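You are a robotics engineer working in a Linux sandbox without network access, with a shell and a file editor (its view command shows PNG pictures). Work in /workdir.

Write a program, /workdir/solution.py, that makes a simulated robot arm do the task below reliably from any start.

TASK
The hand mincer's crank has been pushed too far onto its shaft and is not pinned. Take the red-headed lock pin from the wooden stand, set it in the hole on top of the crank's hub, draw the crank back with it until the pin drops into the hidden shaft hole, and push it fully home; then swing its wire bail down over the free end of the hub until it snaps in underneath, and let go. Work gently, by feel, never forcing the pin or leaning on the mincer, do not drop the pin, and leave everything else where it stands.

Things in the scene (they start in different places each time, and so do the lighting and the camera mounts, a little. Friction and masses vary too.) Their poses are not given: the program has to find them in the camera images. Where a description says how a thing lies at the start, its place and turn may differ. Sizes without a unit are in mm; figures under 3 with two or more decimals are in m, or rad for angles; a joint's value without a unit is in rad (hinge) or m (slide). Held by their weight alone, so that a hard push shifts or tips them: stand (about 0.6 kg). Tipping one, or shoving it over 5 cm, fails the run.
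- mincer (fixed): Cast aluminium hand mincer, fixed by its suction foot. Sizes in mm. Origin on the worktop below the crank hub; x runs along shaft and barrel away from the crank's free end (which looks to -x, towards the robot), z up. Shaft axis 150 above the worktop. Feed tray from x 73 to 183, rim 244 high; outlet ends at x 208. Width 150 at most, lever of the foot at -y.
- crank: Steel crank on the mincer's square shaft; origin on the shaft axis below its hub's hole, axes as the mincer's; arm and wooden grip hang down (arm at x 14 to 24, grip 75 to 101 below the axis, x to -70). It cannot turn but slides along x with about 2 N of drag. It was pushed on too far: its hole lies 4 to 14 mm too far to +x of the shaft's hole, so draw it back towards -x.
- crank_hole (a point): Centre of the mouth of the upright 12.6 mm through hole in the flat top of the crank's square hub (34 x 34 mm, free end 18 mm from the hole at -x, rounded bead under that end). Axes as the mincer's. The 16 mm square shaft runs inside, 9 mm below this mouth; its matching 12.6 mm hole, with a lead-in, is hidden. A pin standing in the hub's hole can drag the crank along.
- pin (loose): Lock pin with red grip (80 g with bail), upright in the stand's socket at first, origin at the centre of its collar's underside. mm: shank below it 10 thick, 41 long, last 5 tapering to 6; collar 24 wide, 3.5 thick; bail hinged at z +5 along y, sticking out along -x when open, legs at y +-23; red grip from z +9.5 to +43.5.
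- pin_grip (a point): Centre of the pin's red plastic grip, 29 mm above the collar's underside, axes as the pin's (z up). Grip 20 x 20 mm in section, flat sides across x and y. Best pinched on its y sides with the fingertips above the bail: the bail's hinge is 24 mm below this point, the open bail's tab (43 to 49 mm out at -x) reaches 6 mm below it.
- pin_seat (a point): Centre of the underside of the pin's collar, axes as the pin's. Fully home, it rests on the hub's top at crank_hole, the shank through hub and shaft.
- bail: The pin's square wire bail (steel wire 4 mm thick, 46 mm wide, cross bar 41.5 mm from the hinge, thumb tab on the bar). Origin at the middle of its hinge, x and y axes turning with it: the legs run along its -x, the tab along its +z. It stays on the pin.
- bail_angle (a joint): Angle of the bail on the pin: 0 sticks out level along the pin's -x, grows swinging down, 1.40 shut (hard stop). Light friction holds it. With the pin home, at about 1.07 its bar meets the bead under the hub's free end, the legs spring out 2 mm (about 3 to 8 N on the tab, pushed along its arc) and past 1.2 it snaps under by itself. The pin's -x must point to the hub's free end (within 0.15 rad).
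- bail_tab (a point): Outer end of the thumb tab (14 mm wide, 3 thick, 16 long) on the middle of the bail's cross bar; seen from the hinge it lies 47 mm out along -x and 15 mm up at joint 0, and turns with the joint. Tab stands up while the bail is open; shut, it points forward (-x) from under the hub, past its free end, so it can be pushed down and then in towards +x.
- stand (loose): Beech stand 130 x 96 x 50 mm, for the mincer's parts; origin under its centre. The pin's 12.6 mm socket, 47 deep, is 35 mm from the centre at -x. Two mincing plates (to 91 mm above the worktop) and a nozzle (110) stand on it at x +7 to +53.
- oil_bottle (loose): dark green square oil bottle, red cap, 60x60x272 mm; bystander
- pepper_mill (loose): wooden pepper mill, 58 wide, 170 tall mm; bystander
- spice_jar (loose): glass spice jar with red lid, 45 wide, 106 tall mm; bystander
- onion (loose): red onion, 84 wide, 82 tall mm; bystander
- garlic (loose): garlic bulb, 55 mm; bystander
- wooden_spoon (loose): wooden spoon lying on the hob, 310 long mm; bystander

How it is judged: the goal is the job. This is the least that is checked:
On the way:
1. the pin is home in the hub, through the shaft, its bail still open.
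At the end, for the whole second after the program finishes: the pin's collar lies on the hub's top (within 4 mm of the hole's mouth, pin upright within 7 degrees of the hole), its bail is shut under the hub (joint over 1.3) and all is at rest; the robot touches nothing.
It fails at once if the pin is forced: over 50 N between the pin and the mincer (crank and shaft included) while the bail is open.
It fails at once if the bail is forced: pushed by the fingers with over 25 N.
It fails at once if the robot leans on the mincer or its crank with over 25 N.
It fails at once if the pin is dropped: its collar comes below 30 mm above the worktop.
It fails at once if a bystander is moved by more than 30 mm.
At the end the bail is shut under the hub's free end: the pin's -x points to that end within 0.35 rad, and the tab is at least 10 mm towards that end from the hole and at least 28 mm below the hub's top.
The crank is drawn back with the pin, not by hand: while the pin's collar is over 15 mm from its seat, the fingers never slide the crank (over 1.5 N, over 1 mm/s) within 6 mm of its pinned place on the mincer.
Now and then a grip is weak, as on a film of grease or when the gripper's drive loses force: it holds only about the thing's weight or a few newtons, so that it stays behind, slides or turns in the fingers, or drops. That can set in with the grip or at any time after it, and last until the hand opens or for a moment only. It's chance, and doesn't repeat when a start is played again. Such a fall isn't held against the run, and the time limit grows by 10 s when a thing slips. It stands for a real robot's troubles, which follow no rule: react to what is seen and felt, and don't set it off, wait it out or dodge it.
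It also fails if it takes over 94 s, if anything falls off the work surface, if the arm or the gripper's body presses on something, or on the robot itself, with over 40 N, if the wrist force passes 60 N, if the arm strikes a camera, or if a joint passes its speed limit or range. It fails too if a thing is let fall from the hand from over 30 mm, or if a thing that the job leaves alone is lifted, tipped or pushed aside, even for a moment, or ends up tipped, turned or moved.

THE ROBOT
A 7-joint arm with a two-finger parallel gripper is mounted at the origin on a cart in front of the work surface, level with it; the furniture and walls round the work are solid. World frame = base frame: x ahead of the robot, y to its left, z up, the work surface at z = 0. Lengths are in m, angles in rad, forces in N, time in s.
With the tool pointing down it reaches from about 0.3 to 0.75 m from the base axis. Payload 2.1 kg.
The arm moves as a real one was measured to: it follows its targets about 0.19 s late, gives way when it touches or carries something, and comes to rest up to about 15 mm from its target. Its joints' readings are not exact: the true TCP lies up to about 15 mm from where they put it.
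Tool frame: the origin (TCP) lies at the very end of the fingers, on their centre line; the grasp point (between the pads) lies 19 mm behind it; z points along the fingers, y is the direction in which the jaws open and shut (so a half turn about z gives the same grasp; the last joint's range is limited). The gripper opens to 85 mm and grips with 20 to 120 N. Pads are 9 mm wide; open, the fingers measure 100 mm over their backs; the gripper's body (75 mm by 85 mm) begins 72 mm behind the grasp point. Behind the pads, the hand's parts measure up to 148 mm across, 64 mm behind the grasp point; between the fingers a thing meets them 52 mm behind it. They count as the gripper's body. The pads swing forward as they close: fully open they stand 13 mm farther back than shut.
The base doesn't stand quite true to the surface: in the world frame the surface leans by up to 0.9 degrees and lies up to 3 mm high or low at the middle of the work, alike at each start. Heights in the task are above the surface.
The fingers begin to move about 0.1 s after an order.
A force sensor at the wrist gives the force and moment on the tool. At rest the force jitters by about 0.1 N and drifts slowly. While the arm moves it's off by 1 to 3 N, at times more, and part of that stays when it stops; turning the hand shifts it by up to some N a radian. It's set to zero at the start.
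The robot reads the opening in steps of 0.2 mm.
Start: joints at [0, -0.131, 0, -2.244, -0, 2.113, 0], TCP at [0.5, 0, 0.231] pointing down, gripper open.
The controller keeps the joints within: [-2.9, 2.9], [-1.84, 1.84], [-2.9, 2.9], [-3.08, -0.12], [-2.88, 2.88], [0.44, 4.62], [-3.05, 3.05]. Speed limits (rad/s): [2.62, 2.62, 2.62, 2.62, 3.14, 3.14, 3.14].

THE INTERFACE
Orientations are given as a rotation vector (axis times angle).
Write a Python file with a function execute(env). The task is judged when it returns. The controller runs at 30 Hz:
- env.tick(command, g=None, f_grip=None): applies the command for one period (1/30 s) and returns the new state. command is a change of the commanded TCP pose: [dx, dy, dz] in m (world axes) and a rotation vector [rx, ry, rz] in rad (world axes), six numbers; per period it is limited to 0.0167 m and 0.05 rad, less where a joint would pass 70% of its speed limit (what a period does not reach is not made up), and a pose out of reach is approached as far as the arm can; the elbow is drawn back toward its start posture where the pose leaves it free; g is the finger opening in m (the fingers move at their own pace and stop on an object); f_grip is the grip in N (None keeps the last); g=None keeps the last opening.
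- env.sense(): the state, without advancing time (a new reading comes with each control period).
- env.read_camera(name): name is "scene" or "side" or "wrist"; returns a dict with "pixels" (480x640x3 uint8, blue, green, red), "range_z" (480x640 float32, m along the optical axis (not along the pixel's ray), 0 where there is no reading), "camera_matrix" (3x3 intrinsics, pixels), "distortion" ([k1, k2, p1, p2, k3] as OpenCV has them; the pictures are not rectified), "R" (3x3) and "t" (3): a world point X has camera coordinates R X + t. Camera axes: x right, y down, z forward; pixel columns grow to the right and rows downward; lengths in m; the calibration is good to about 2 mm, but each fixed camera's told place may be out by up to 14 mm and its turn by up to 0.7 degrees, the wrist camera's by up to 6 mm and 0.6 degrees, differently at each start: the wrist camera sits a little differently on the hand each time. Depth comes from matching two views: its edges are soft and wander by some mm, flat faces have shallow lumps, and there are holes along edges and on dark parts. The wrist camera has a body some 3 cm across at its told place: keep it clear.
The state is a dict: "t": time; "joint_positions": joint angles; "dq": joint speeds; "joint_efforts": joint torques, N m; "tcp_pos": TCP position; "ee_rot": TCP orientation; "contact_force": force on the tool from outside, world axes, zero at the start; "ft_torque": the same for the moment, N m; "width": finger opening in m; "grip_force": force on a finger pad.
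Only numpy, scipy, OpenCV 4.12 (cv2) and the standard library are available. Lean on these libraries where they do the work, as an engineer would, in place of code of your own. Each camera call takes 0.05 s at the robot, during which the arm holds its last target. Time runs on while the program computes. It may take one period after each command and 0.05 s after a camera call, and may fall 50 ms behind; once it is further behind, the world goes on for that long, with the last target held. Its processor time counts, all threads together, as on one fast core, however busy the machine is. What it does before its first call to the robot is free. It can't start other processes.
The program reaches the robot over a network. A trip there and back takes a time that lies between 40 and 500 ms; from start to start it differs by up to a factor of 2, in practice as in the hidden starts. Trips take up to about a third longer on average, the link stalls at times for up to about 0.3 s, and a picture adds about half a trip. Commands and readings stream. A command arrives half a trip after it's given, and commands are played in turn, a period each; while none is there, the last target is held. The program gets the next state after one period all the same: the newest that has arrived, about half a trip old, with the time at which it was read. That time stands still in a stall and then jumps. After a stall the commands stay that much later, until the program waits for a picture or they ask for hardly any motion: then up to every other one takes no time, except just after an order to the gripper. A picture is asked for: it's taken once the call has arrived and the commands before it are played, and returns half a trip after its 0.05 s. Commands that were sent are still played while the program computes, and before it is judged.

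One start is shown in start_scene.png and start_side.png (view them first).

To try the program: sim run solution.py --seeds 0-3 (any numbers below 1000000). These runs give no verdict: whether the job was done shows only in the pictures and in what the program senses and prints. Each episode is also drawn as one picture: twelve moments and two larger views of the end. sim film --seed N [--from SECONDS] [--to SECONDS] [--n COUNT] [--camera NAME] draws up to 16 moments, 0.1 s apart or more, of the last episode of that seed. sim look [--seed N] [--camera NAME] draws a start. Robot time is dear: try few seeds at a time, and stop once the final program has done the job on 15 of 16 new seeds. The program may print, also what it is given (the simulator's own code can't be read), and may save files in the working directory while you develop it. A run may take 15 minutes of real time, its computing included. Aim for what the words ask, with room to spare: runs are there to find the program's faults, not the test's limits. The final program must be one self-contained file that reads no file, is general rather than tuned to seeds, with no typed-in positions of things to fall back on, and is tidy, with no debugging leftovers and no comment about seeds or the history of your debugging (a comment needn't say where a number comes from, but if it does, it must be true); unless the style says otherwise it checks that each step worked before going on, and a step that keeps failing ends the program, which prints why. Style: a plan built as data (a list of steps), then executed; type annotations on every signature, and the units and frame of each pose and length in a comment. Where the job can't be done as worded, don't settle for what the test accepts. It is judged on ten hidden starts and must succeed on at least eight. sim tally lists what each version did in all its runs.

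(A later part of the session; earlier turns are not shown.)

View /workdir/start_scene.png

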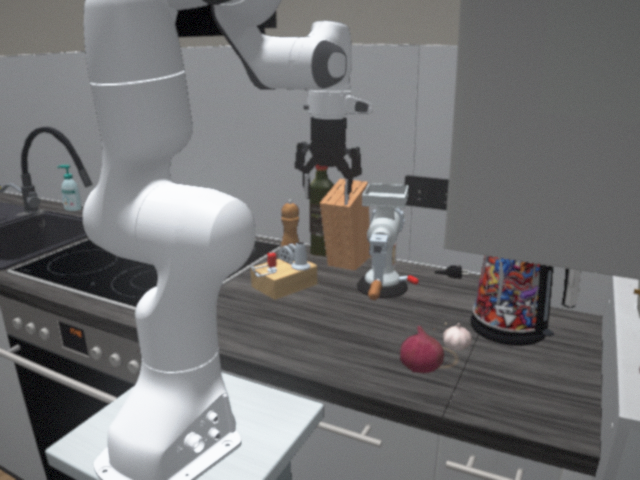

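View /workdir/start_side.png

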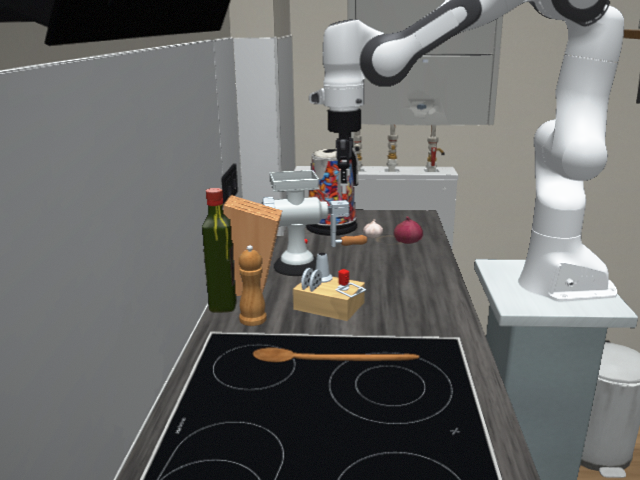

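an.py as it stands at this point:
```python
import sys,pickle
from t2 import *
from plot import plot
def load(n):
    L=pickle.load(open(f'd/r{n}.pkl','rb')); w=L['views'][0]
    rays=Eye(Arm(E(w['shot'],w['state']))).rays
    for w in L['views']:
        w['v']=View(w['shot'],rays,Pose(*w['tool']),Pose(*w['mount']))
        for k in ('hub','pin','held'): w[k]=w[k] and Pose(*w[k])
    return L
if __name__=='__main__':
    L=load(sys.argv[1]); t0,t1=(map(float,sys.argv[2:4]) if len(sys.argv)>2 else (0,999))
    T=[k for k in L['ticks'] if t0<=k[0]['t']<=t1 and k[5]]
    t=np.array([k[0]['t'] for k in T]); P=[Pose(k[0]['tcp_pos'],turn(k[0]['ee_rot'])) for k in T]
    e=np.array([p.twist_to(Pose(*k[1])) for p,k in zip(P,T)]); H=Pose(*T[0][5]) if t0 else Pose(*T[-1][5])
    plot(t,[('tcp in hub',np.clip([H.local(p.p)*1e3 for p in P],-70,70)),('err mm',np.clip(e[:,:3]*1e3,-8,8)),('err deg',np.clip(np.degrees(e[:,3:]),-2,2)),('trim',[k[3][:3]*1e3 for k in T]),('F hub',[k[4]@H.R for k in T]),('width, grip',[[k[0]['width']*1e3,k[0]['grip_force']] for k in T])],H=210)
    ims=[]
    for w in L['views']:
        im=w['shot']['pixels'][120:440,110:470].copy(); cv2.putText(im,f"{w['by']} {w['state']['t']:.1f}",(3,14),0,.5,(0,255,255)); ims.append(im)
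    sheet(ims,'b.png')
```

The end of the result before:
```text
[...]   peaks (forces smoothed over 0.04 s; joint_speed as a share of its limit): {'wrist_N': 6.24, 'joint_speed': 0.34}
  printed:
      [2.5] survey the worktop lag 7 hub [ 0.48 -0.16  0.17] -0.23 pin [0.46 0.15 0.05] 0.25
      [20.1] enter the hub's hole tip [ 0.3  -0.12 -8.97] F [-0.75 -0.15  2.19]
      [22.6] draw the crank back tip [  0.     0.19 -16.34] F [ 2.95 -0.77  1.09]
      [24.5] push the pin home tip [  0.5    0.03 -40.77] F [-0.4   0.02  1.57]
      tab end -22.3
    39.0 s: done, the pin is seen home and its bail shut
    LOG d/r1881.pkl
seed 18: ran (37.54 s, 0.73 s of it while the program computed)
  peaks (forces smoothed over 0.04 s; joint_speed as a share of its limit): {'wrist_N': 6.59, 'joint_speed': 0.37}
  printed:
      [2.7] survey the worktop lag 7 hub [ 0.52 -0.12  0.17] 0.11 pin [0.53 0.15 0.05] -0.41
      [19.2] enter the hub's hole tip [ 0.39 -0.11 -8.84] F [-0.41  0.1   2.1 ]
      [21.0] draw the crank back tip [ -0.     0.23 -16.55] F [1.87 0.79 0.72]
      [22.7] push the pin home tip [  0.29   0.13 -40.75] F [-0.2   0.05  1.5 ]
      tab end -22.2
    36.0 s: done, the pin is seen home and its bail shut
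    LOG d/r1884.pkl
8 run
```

```bash
cd /workdir; python3 an.py 1878 6 24; sim film --seed 15 --from 4 --to 14 --n 12 --camera side
```

View /workdir/a.png

View /workdir/b.png

```text
picture: /workdir/pics/part_0_15.png
```

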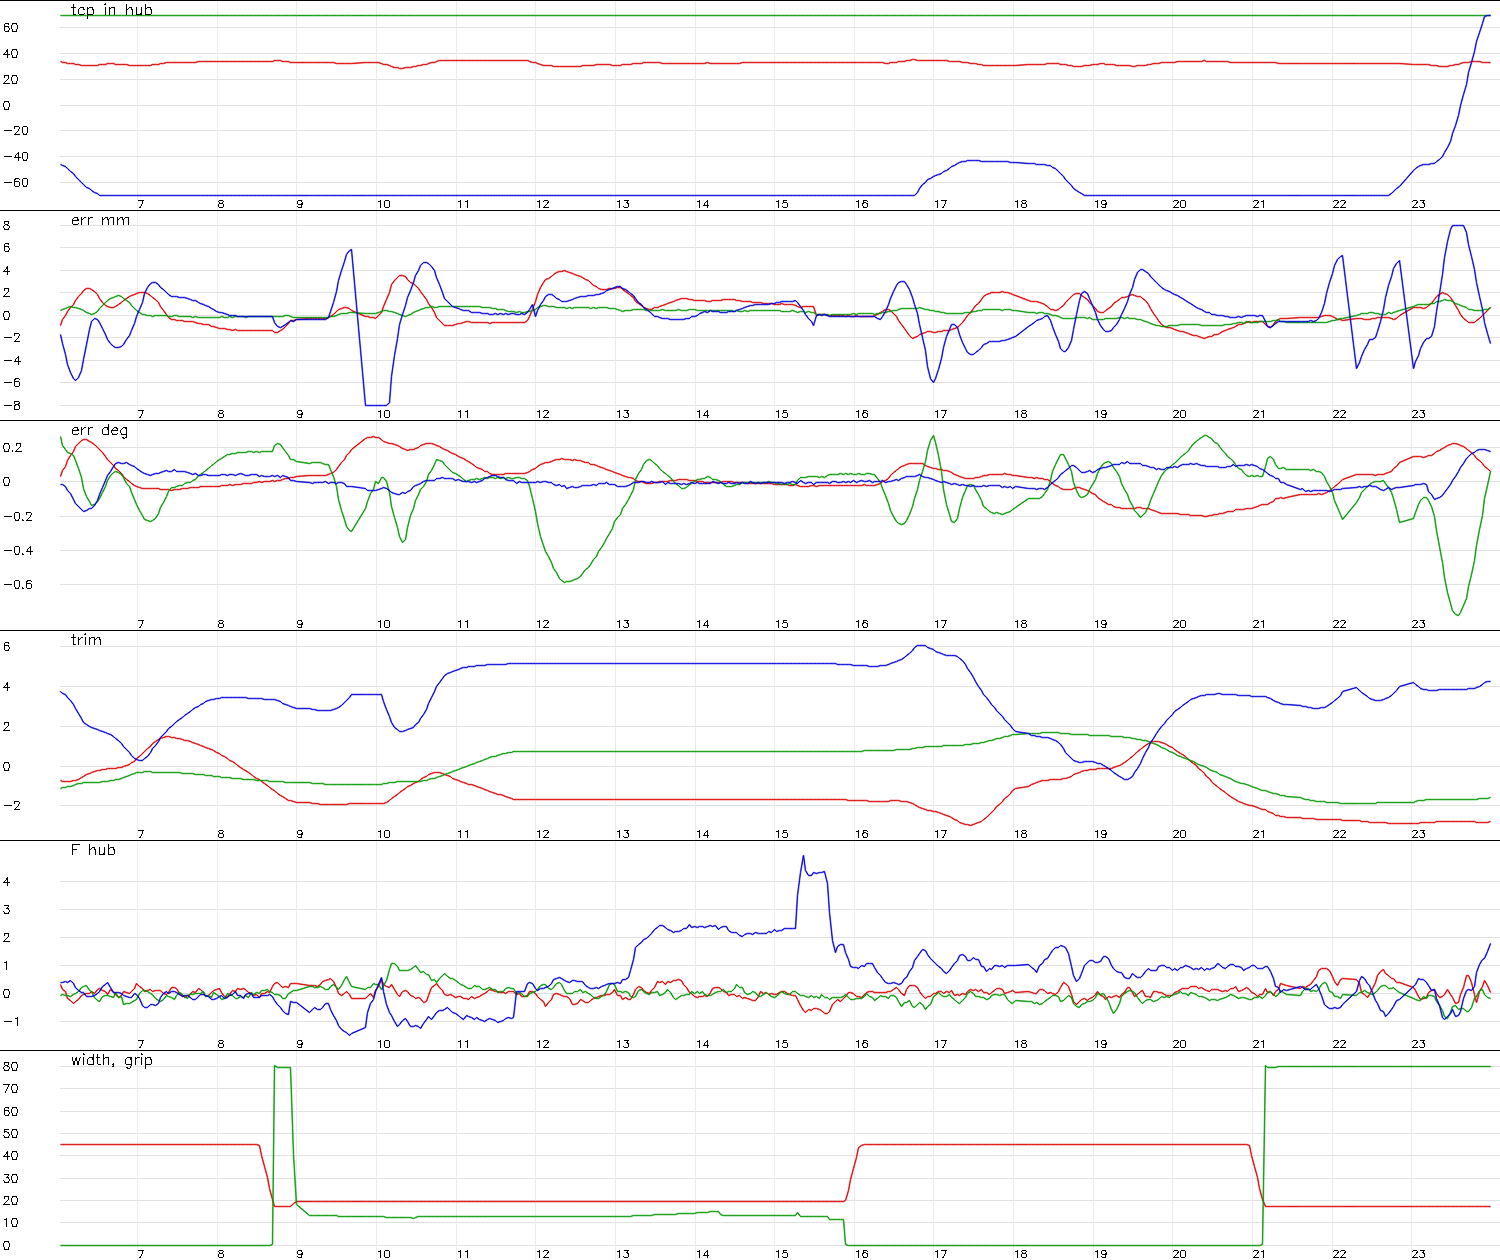

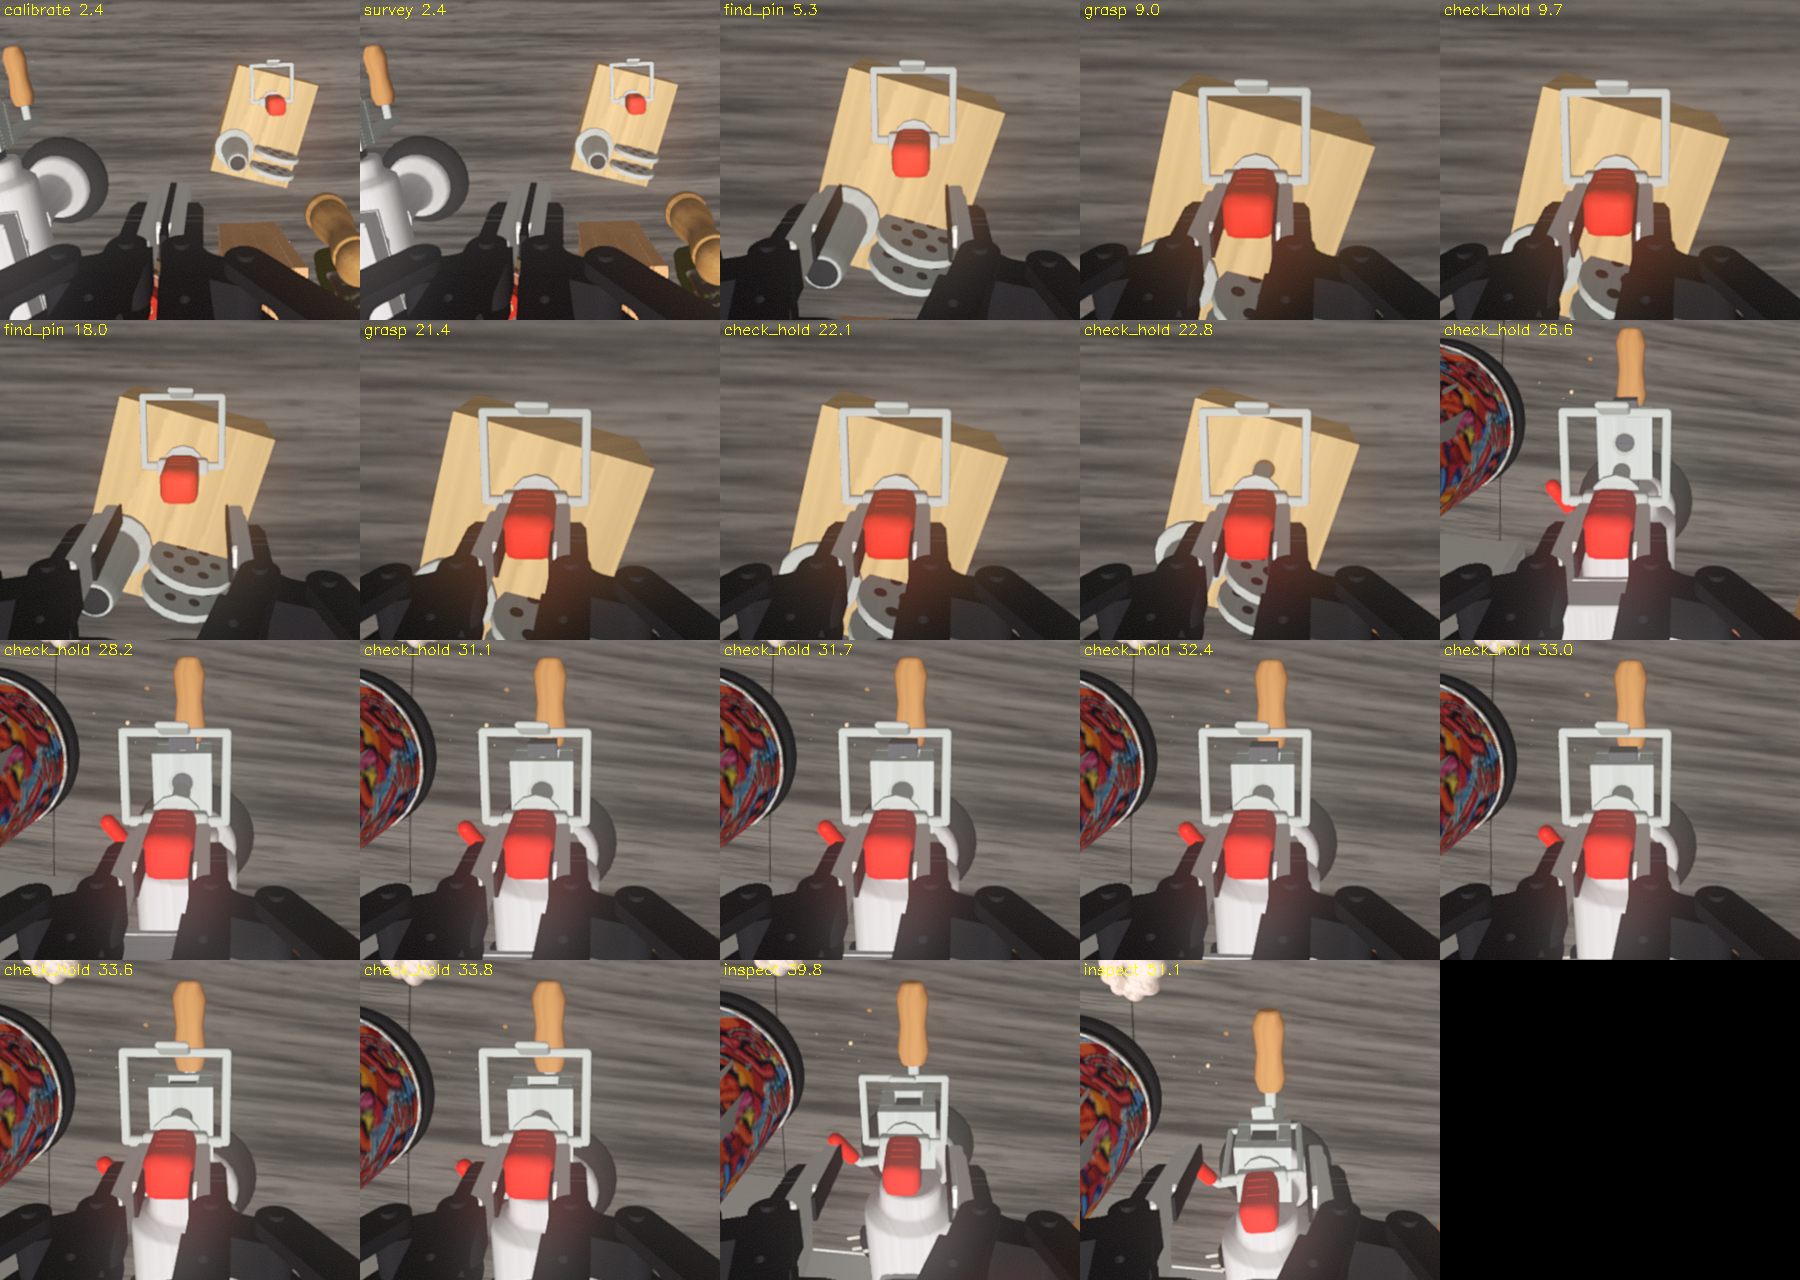

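```bash
cd /workdir; cat > fault.py <<'E'

class _F:
    def __init__(s, e, J): s.e = e; s.J = J; s.on = False; s.used = False
    def sense(s): return s.e.sense()
    def read_camera(s, n): return s.e.read_camera(n)
    def tick(s, c, g=None, f=None):
        fr = sys._getframe(); names = set()
        while fr: names.add(fr.f_code.co_name); fr = fr.f_back
        j = s.J[0]
        if not s.used and WHEN(names, j): s.on = s.used = True; print('  FAULT on', j.arm.state['t'])
        if s.on and g is not None and g > 0.03: s.on = False
        return s.e.tick(c, WIDTH if s.on else g, f)
FAULT = _F
E
mkf(){ cat dev.py fault.py > $1; echo "WHEN = lambda n, j: $2; WIDTH = $3" | sed 's/; WIDTH/\nWIDTH/' >> $1; }
mkf fA.py "'draw' in n" 0.0198
mkf fB.py "'draw' in n" 0.028
mkf fC.py "'line_up' in n and j.pin_at_hub" 0.0197
mkf fD.py "'line_up' in n and j.pin_at_hub and j.tip(j.hub)[1] < 0.13" 0.028
for f in A B C D; do echo == $f; sim run f$f.py --seeds 3 | grep -v '^1 run'; done
python3 - <<'E'
import pickle,glob,numpy as np
for f in sorted(glob.glob('d/r1[3-8]*')):
    T=pickle.load(open(f,'rb'))['ticks']; g=np.array([k[0]['grip_force'] for k in T if k[6] and .015<k[0]['width']<.021]); print(f,(g<70).sum(),end='; ')
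E
```

```text
== A
seed 3: ran (77.13 s, 0.97 s of it while the program computed)
  peaks (forces smoothed over 0.04 s; joint_speed as a share of its limit): {'wrist_N': 8.3, 'joint_speed': 0.34}
  printed:
      [2.3] survey the worktop lag 6 hub [ 0.52 -0.13  0.17] -0.02 pin [0.47 0.16 0.05] 0.34
      [18.9] enter the hub's hole tip [ 0.52 -0.16 -8.75] F [-0.28  0.01  2.36]
      FAULT on 18.8667
    19.4 s: could not draw the crank back: the grip has lost its force
    37.1 s: could not lift the pin: the pin slid 2.1 mm and turned 0.03 rad in the fingers
      [57.3] enter the hub's hole tip [ 0.63 -0.12 -8.78] F [-0.56  0.38  1.99]
      [59.5] draw the crank back tip [  0.     0.25 -16.12] F [2.5  0.09 0.67]
      [61.4] push the pin home tip [  0.41   0.4  -40.64] F [-0.53  0.18  2.31]
      tab end -22.6
    75.5 s: done, the pin is seen home and its bail shut
    LOG d/r2035.pkl
seed 3 drawn, picture: /workdir/pics/film_28_3.png
== B
seed 3: ran (27.13 s, 0.2 s of it while the program computed)
  peaks (forces smoothed over 0.04 s; joint_speed as a share of its limit): {'wrist_N': 4.21, 'joint_speed': 0.24}
  printed:
      [2.3] survey the worktop lag 6 hub [ 0.52 -0.13  0.17] -0.03 pin [0.47 0.16 0.05] 0.34
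      [18.4] enter the hub's hole tip [ 0.55 -0.17 -8.71] F [-0.36  0.18  2.64]
      FAULT on 18.4417
    19.0 s: could not draw the crank back: the pin has left the fingers
    25.0 s: could not find the pin: the pin is not in view in its stand
    25.6 s: could not find the pin: the pin is not in view in its stand
    Stopped: could not find the pin in 2 tries
    LOG d/r2061.pkl
seed 3 drawn, picture: /workdir/pics/film_29_3.png
== C
seed 3: ran (60.79 s, 0.59 s of it while the program computed)
  peaks (forces smoothed over 0.04 s; joint_speed as a share of its limit): {'wrist_N': 6.57, 'joint_speed': 0.34}
  printed:
      [2.3] survey the worktop lag 6 hub [ 0.52 -0.13  0.17] -0.03 pin [0.47 0.16 0.05] 0.34
      FAULT on 11.2833
    14.0 s: could not line up over the hub: the grip has lost its force
      [41.1] enter the hub's hole tip [ 0.57 -0.05 -8.77] F [-0.55  0.08  2.56]
      [43.4] draw the crank back tip [  0.     0.35 -16.12] F [2.47 0.08 0.7 ]
      [45.0] push the pin home tip [  0.13   0.53 -40.72] F [-0.82  0.17  2.73]
      tab end -22.6
    59.1 s: done, the pin is seen home and its bail shut
    LOG d/r2081.pkl
seed 3 drawn, picture: /workdir/pics/film_30_3.png
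== D
seed 3: ran (21.69 s, 0.2 s of it while the program computed)
  peaks (forces smoothed over 0.04 s; joint_speed as a share of its limit): {'wrist_N': 4.05, 'joint_speed': 0.24}
  printed:
      [2.3] survey the worktop lag 6 hub [ 0.52 -0.13  0.17] -0.03 pin [0.47 0.16 0.05] 0.34
      FAULT on 12.5333
    13.9 s: could not line up over the hub: the pin has left the fingers
    19.6 s: could not find the pin: the pin is not in view in its stand
    20.3 s: could not find the pin: the pin is not in view in its stand
    Stopped: could not find the pin in 2 tries
    LOG d/r2102.pkl
seed 3 drawn, picture: /workdir/pics/film_31_3.png
d/r1342.pkl 2; d/r1540.pkl 3; d/r1541.pkl 4; d/r1543.pkl 3; d/r1545.pkl 3; d/r1668.pkl 3; d/r1669.pkl 3; d/r1670.pkl 2; d/r1672.pkl 4; d/r1701.pkl 4; d/r1704.pkl 3; d/r1718.pkl 3; d/r1721.pkl 3; d/r1834.pkl 1; d/r1835.pkl 1; d/r1836.pkl 1; d/r1837.pkl 1; d/r1870.pkl 1; d/r1878.pkl 200; d/r1881.pkl 1; d/r1884.pkl 1;
```

```bash
cd /workdir; python3 an.py 2061; cp b.png c.png;python3 an.py 2102; cp b.png e.png; python3 an.py 2035 17 45
```

View /workdir/c.png

View /workdir/pics/film_31_3.png

View /workdir/a.png

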